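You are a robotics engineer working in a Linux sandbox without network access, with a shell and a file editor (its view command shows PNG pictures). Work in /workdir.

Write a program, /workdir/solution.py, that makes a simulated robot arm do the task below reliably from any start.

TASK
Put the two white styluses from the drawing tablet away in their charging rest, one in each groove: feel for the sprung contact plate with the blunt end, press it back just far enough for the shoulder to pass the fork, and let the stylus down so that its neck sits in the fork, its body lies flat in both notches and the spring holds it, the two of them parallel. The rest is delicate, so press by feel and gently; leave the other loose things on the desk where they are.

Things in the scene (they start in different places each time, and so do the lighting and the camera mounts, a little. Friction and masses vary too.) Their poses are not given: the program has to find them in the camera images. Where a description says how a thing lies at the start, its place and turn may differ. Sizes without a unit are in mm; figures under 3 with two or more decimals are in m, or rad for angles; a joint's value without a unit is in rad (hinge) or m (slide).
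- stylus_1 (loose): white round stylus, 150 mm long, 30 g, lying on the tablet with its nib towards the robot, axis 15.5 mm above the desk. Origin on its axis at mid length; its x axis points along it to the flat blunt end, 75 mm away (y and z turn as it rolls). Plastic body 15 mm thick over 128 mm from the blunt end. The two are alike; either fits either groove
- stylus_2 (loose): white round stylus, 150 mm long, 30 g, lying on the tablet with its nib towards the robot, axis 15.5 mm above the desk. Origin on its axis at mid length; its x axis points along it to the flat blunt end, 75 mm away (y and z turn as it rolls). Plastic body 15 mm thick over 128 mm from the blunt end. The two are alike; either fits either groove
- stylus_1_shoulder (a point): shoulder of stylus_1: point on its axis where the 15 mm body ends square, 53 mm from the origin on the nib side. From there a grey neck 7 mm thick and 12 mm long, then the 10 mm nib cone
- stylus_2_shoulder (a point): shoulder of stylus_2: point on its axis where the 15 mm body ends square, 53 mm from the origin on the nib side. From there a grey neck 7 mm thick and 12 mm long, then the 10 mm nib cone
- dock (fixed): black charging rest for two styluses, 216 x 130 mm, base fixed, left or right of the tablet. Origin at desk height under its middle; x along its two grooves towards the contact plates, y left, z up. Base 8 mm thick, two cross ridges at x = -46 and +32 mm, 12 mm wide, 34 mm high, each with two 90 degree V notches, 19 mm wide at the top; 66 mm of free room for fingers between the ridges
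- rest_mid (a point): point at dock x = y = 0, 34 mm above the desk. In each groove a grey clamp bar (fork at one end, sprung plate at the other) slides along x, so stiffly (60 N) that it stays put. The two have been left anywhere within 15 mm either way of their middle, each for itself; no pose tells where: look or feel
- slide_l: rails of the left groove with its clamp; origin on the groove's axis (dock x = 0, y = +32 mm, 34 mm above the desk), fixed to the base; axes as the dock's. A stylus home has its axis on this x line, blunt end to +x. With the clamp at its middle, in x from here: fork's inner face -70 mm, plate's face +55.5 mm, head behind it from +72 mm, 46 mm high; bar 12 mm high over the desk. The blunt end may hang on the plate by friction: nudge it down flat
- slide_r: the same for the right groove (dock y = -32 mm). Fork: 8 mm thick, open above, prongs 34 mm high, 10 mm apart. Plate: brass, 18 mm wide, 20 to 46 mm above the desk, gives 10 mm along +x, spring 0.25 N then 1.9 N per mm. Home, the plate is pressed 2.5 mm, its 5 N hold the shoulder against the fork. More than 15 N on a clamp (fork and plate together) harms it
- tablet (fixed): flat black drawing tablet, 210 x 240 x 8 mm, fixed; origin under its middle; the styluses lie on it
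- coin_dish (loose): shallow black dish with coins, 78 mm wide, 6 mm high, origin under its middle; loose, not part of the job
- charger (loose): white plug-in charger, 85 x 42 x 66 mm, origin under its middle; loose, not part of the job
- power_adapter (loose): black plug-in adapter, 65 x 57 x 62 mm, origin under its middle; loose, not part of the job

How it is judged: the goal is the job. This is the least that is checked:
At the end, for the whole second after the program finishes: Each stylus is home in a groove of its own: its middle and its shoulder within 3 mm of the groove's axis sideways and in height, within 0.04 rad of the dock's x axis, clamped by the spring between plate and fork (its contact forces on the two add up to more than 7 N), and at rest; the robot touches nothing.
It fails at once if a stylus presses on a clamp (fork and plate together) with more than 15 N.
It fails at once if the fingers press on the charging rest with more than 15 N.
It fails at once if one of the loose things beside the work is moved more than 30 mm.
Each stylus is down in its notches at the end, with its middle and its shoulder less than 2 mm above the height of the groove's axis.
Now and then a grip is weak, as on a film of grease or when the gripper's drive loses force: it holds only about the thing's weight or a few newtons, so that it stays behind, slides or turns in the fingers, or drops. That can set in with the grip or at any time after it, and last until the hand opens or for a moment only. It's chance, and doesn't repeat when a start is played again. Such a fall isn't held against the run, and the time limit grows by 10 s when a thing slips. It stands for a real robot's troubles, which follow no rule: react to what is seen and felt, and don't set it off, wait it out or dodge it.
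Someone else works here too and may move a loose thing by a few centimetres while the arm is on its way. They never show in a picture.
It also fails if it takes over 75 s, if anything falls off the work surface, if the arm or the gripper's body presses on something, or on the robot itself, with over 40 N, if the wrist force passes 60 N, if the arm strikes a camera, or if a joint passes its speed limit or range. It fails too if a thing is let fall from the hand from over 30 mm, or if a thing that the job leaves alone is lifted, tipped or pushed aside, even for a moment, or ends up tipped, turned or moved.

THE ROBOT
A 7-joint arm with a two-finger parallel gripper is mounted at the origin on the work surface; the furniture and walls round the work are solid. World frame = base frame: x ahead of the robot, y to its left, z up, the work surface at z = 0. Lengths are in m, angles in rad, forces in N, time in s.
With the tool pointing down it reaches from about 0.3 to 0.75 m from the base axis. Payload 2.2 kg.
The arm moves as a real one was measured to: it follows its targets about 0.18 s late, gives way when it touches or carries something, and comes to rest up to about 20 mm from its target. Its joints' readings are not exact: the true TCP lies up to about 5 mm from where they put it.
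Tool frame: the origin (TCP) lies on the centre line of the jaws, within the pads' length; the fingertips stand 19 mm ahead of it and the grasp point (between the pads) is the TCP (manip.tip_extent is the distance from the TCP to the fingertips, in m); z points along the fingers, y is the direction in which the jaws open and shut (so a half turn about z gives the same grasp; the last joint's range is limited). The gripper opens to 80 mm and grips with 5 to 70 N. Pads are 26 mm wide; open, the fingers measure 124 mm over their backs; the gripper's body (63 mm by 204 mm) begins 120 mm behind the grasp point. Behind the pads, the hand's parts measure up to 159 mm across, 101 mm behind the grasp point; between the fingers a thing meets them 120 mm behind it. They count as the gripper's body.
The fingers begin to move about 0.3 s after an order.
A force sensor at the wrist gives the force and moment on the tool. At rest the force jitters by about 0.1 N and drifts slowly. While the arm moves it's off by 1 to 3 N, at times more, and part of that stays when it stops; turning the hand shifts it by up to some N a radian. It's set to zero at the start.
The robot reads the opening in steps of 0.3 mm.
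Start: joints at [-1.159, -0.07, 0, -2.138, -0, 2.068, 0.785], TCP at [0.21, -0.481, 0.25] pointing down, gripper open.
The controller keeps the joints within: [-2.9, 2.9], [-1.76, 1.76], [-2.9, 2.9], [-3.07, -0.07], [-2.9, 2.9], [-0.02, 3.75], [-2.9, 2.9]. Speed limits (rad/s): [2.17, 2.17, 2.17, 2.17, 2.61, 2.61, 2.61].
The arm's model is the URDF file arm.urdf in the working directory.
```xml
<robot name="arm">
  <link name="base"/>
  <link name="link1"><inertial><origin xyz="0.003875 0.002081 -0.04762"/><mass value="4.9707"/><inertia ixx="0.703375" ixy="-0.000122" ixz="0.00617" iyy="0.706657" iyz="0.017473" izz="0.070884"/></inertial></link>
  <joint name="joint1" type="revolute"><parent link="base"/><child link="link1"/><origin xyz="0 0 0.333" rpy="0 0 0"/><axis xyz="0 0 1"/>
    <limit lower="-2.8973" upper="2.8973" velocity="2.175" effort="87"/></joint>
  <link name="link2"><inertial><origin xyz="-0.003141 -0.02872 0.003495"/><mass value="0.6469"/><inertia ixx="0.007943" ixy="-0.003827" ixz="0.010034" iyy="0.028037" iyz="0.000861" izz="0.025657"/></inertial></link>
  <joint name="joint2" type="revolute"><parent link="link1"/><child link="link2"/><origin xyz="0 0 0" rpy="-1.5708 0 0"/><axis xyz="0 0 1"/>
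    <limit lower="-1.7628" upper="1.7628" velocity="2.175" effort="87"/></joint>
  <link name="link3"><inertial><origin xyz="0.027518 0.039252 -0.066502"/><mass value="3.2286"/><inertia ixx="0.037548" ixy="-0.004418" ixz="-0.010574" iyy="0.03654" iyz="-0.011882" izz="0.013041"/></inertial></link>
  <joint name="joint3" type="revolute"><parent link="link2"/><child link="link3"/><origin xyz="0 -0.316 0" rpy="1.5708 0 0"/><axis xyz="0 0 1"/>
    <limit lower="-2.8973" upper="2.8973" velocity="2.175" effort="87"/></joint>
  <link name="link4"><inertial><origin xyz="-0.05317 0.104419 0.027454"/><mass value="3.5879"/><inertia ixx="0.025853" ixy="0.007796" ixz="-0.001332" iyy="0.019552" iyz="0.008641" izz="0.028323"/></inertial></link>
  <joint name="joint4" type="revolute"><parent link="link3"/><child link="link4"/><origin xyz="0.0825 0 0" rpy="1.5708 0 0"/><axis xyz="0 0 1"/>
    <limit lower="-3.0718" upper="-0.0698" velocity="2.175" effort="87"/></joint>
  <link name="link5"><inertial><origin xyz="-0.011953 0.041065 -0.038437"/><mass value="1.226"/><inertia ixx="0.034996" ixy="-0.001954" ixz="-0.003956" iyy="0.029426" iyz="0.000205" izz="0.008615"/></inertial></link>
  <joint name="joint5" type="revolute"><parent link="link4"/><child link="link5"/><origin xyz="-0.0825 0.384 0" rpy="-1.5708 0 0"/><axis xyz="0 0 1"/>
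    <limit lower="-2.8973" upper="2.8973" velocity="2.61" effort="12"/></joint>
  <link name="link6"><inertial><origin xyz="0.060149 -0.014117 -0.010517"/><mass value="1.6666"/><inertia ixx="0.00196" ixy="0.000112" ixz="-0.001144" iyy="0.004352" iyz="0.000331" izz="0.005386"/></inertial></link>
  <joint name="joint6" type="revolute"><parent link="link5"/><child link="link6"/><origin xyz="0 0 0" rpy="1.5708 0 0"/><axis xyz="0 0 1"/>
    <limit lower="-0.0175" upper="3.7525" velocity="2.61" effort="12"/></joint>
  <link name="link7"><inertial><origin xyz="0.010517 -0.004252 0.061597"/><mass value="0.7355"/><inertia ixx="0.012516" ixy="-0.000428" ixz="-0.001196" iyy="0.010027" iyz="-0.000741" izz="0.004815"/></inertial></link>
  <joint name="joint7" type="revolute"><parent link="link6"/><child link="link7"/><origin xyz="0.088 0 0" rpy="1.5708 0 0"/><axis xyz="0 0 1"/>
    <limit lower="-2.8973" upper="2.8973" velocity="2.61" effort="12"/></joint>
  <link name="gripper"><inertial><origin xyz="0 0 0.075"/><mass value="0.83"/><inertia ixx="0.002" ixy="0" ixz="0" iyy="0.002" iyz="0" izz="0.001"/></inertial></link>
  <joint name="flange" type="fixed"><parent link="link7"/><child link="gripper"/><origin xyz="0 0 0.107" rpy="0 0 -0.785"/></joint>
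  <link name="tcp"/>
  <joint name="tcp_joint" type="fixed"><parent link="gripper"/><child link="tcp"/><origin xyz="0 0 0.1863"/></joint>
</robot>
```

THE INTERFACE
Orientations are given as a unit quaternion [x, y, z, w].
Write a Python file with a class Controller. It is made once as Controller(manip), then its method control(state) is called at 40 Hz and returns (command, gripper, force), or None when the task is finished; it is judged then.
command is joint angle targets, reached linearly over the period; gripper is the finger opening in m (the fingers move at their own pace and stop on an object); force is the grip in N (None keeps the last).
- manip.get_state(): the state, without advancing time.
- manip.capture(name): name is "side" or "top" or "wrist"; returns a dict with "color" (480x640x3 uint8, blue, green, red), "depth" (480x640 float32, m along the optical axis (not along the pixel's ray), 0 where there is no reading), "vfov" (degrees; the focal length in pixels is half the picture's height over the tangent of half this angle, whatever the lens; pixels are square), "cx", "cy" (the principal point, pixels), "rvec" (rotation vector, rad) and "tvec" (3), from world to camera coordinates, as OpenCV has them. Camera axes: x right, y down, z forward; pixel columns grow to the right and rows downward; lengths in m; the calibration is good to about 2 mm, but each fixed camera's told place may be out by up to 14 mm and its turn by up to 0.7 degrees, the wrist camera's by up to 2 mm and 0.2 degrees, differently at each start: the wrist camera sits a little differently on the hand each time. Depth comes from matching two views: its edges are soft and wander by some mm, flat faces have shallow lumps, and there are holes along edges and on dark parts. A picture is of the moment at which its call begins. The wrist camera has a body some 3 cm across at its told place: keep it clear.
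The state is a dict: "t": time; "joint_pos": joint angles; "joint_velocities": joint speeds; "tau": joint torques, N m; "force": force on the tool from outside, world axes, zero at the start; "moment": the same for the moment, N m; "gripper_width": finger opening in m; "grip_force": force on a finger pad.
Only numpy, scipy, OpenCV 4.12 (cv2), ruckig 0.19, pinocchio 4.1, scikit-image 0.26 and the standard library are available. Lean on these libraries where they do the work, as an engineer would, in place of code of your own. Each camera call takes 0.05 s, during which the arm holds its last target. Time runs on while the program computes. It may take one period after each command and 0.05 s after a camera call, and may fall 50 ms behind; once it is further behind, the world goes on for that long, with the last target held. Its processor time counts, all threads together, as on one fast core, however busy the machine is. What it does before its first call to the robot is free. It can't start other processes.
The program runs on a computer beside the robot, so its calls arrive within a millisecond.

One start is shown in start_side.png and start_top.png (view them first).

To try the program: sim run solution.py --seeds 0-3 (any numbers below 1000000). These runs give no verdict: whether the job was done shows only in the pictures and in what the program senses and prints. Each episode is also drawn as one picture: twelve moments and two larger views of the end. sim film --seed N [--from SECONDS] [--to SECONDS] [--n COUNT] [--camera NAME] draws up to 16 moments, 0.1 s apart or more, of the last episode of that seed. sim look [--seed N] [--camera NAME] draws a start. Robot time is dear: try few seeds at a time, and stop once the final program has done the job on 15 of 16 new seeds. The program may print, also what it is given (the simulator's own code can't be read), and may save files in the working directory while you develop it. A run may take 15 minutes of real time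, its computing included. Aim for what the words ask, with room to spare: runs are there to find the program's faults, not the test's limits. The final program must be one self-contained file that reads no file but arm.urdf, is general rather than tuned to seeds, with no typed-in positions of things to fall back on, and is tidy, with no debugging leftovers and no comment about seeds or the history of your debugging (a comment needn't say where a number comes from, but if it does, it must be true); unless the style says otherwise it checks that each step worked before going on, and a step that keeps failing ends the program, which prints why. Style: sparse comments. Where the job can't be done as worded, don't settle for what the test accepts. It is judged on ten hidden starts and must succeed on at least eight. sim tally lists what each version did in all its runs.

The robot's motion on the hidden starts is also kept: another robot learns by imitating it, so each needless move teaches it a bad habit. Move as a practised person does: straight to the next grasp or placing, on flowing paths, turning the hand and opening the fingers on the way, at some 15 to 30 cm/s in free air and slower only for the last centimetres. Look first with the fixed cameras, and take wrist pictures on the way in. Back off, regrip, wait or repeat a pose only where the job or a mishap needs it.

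View /workdir/start_side.png

View /workdir/start_top.png

```bash
cd /workdir; ls -la; sim --help; sim run --help; sim look --help; sim film --help; nproc; python -V
```

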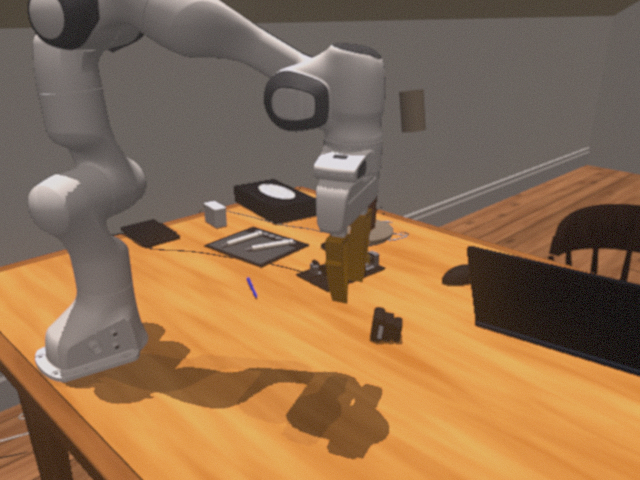

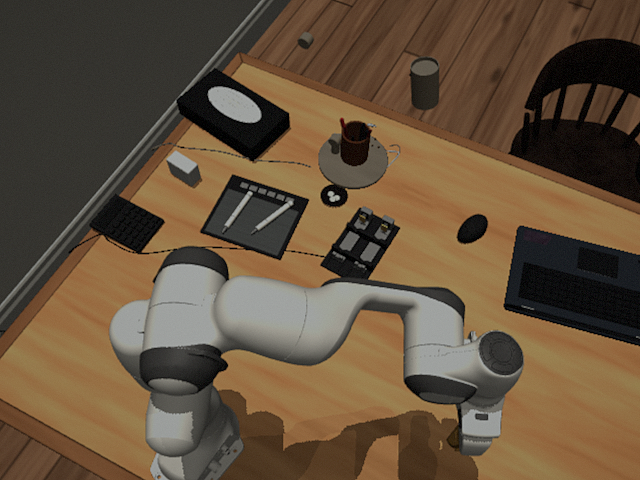

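```text
total 996
drwxr-xr-x  3 agent agent   4096 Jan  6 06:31 .
drwxr-xr-x 23 root  root    4096 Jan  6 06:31 ..
-rw-r--r--  1 agent agent   3568 Jan  1  1970 arm.urdf
drwxr-xr-x  2 agent agent   4096 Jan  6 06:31 pics
-rw-r--r--  1 agent agent 504198 Jan  1  1970 start_side.png
-rw-r--r--  1 agent agent 494979 Jan  1  1970 start_top.png
usage: sim [-h] {run,look,film,tally} ...

positional arguments:
  {run,look,film,tally}

options:
  -h, --help            show this help message and exit
usage: sim run [-h] [--seeds SEEDS] [--film] program

positional arguments:
  program

options:
  -h, --help     show this help message and exit
  --seeds SEEDS
  --film
usage: sim look [-h] [--seed SEED] [--camera CAMERA]

options:
  -h, --help       show this help message and exit
  --seed SEED
  --camera CAMERA
usage: sim film [-h] [--seed SEED] [--from START] [--to STOP] [--n N]
                [--camera CAMERA]

options:
  -h, --help       show this help message and exit
  --seed SEED
  --from START
  --to STOP
  --n N
  --camera CAMERA
4
Python 3.13.15
```

```bash
cd /workdir; ls pics; for s in 1 2 3 4 5 6; do sim look --seed $s --camera top; done; sim look --seed 1 --camera wrist; sim tally; ls pics; python -c "import matplotlib; print('mpl')"; pip list 2>/dev/null
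```

```text
picture: /workdir/pics/look_1.png
picture: /workdir/pics/look_2.png
picture: /workdir/pics/look_3.png
picture: /workdir/pics/look_4.png
picture: /workdir/pics/look_5.png
picture: /workdir/pics/look_6.png
picture: /workdir/pics/look_7.png
no runs yet
look_1.png
look_2.png
look_3.png
look_4.png
look_5.png
look_6.png
look_7.png
Traceback (most recent call last):
  File "<string>", line 1, in <module>
    import matplotlib; print('mpl')
    ^^^^^^^^^^^^^^^^^
ModuleNotFoundError: No module named 'matplotlib'
```

```bash
cd /workdir; python -c "
import cv2,numpy as np
im=[cv2.imread(f'pics/look_{i}.png') for i in range(1,7)]
print(im[0].shape)
cv2.imwrite('m.png',np.vstack([np.hstack(im[:3]),np.hstack(im[3:])]))"
```

View /workdir/m.png

View /workdir/pics/look_7.png

```text
(480, 640, 3)
```

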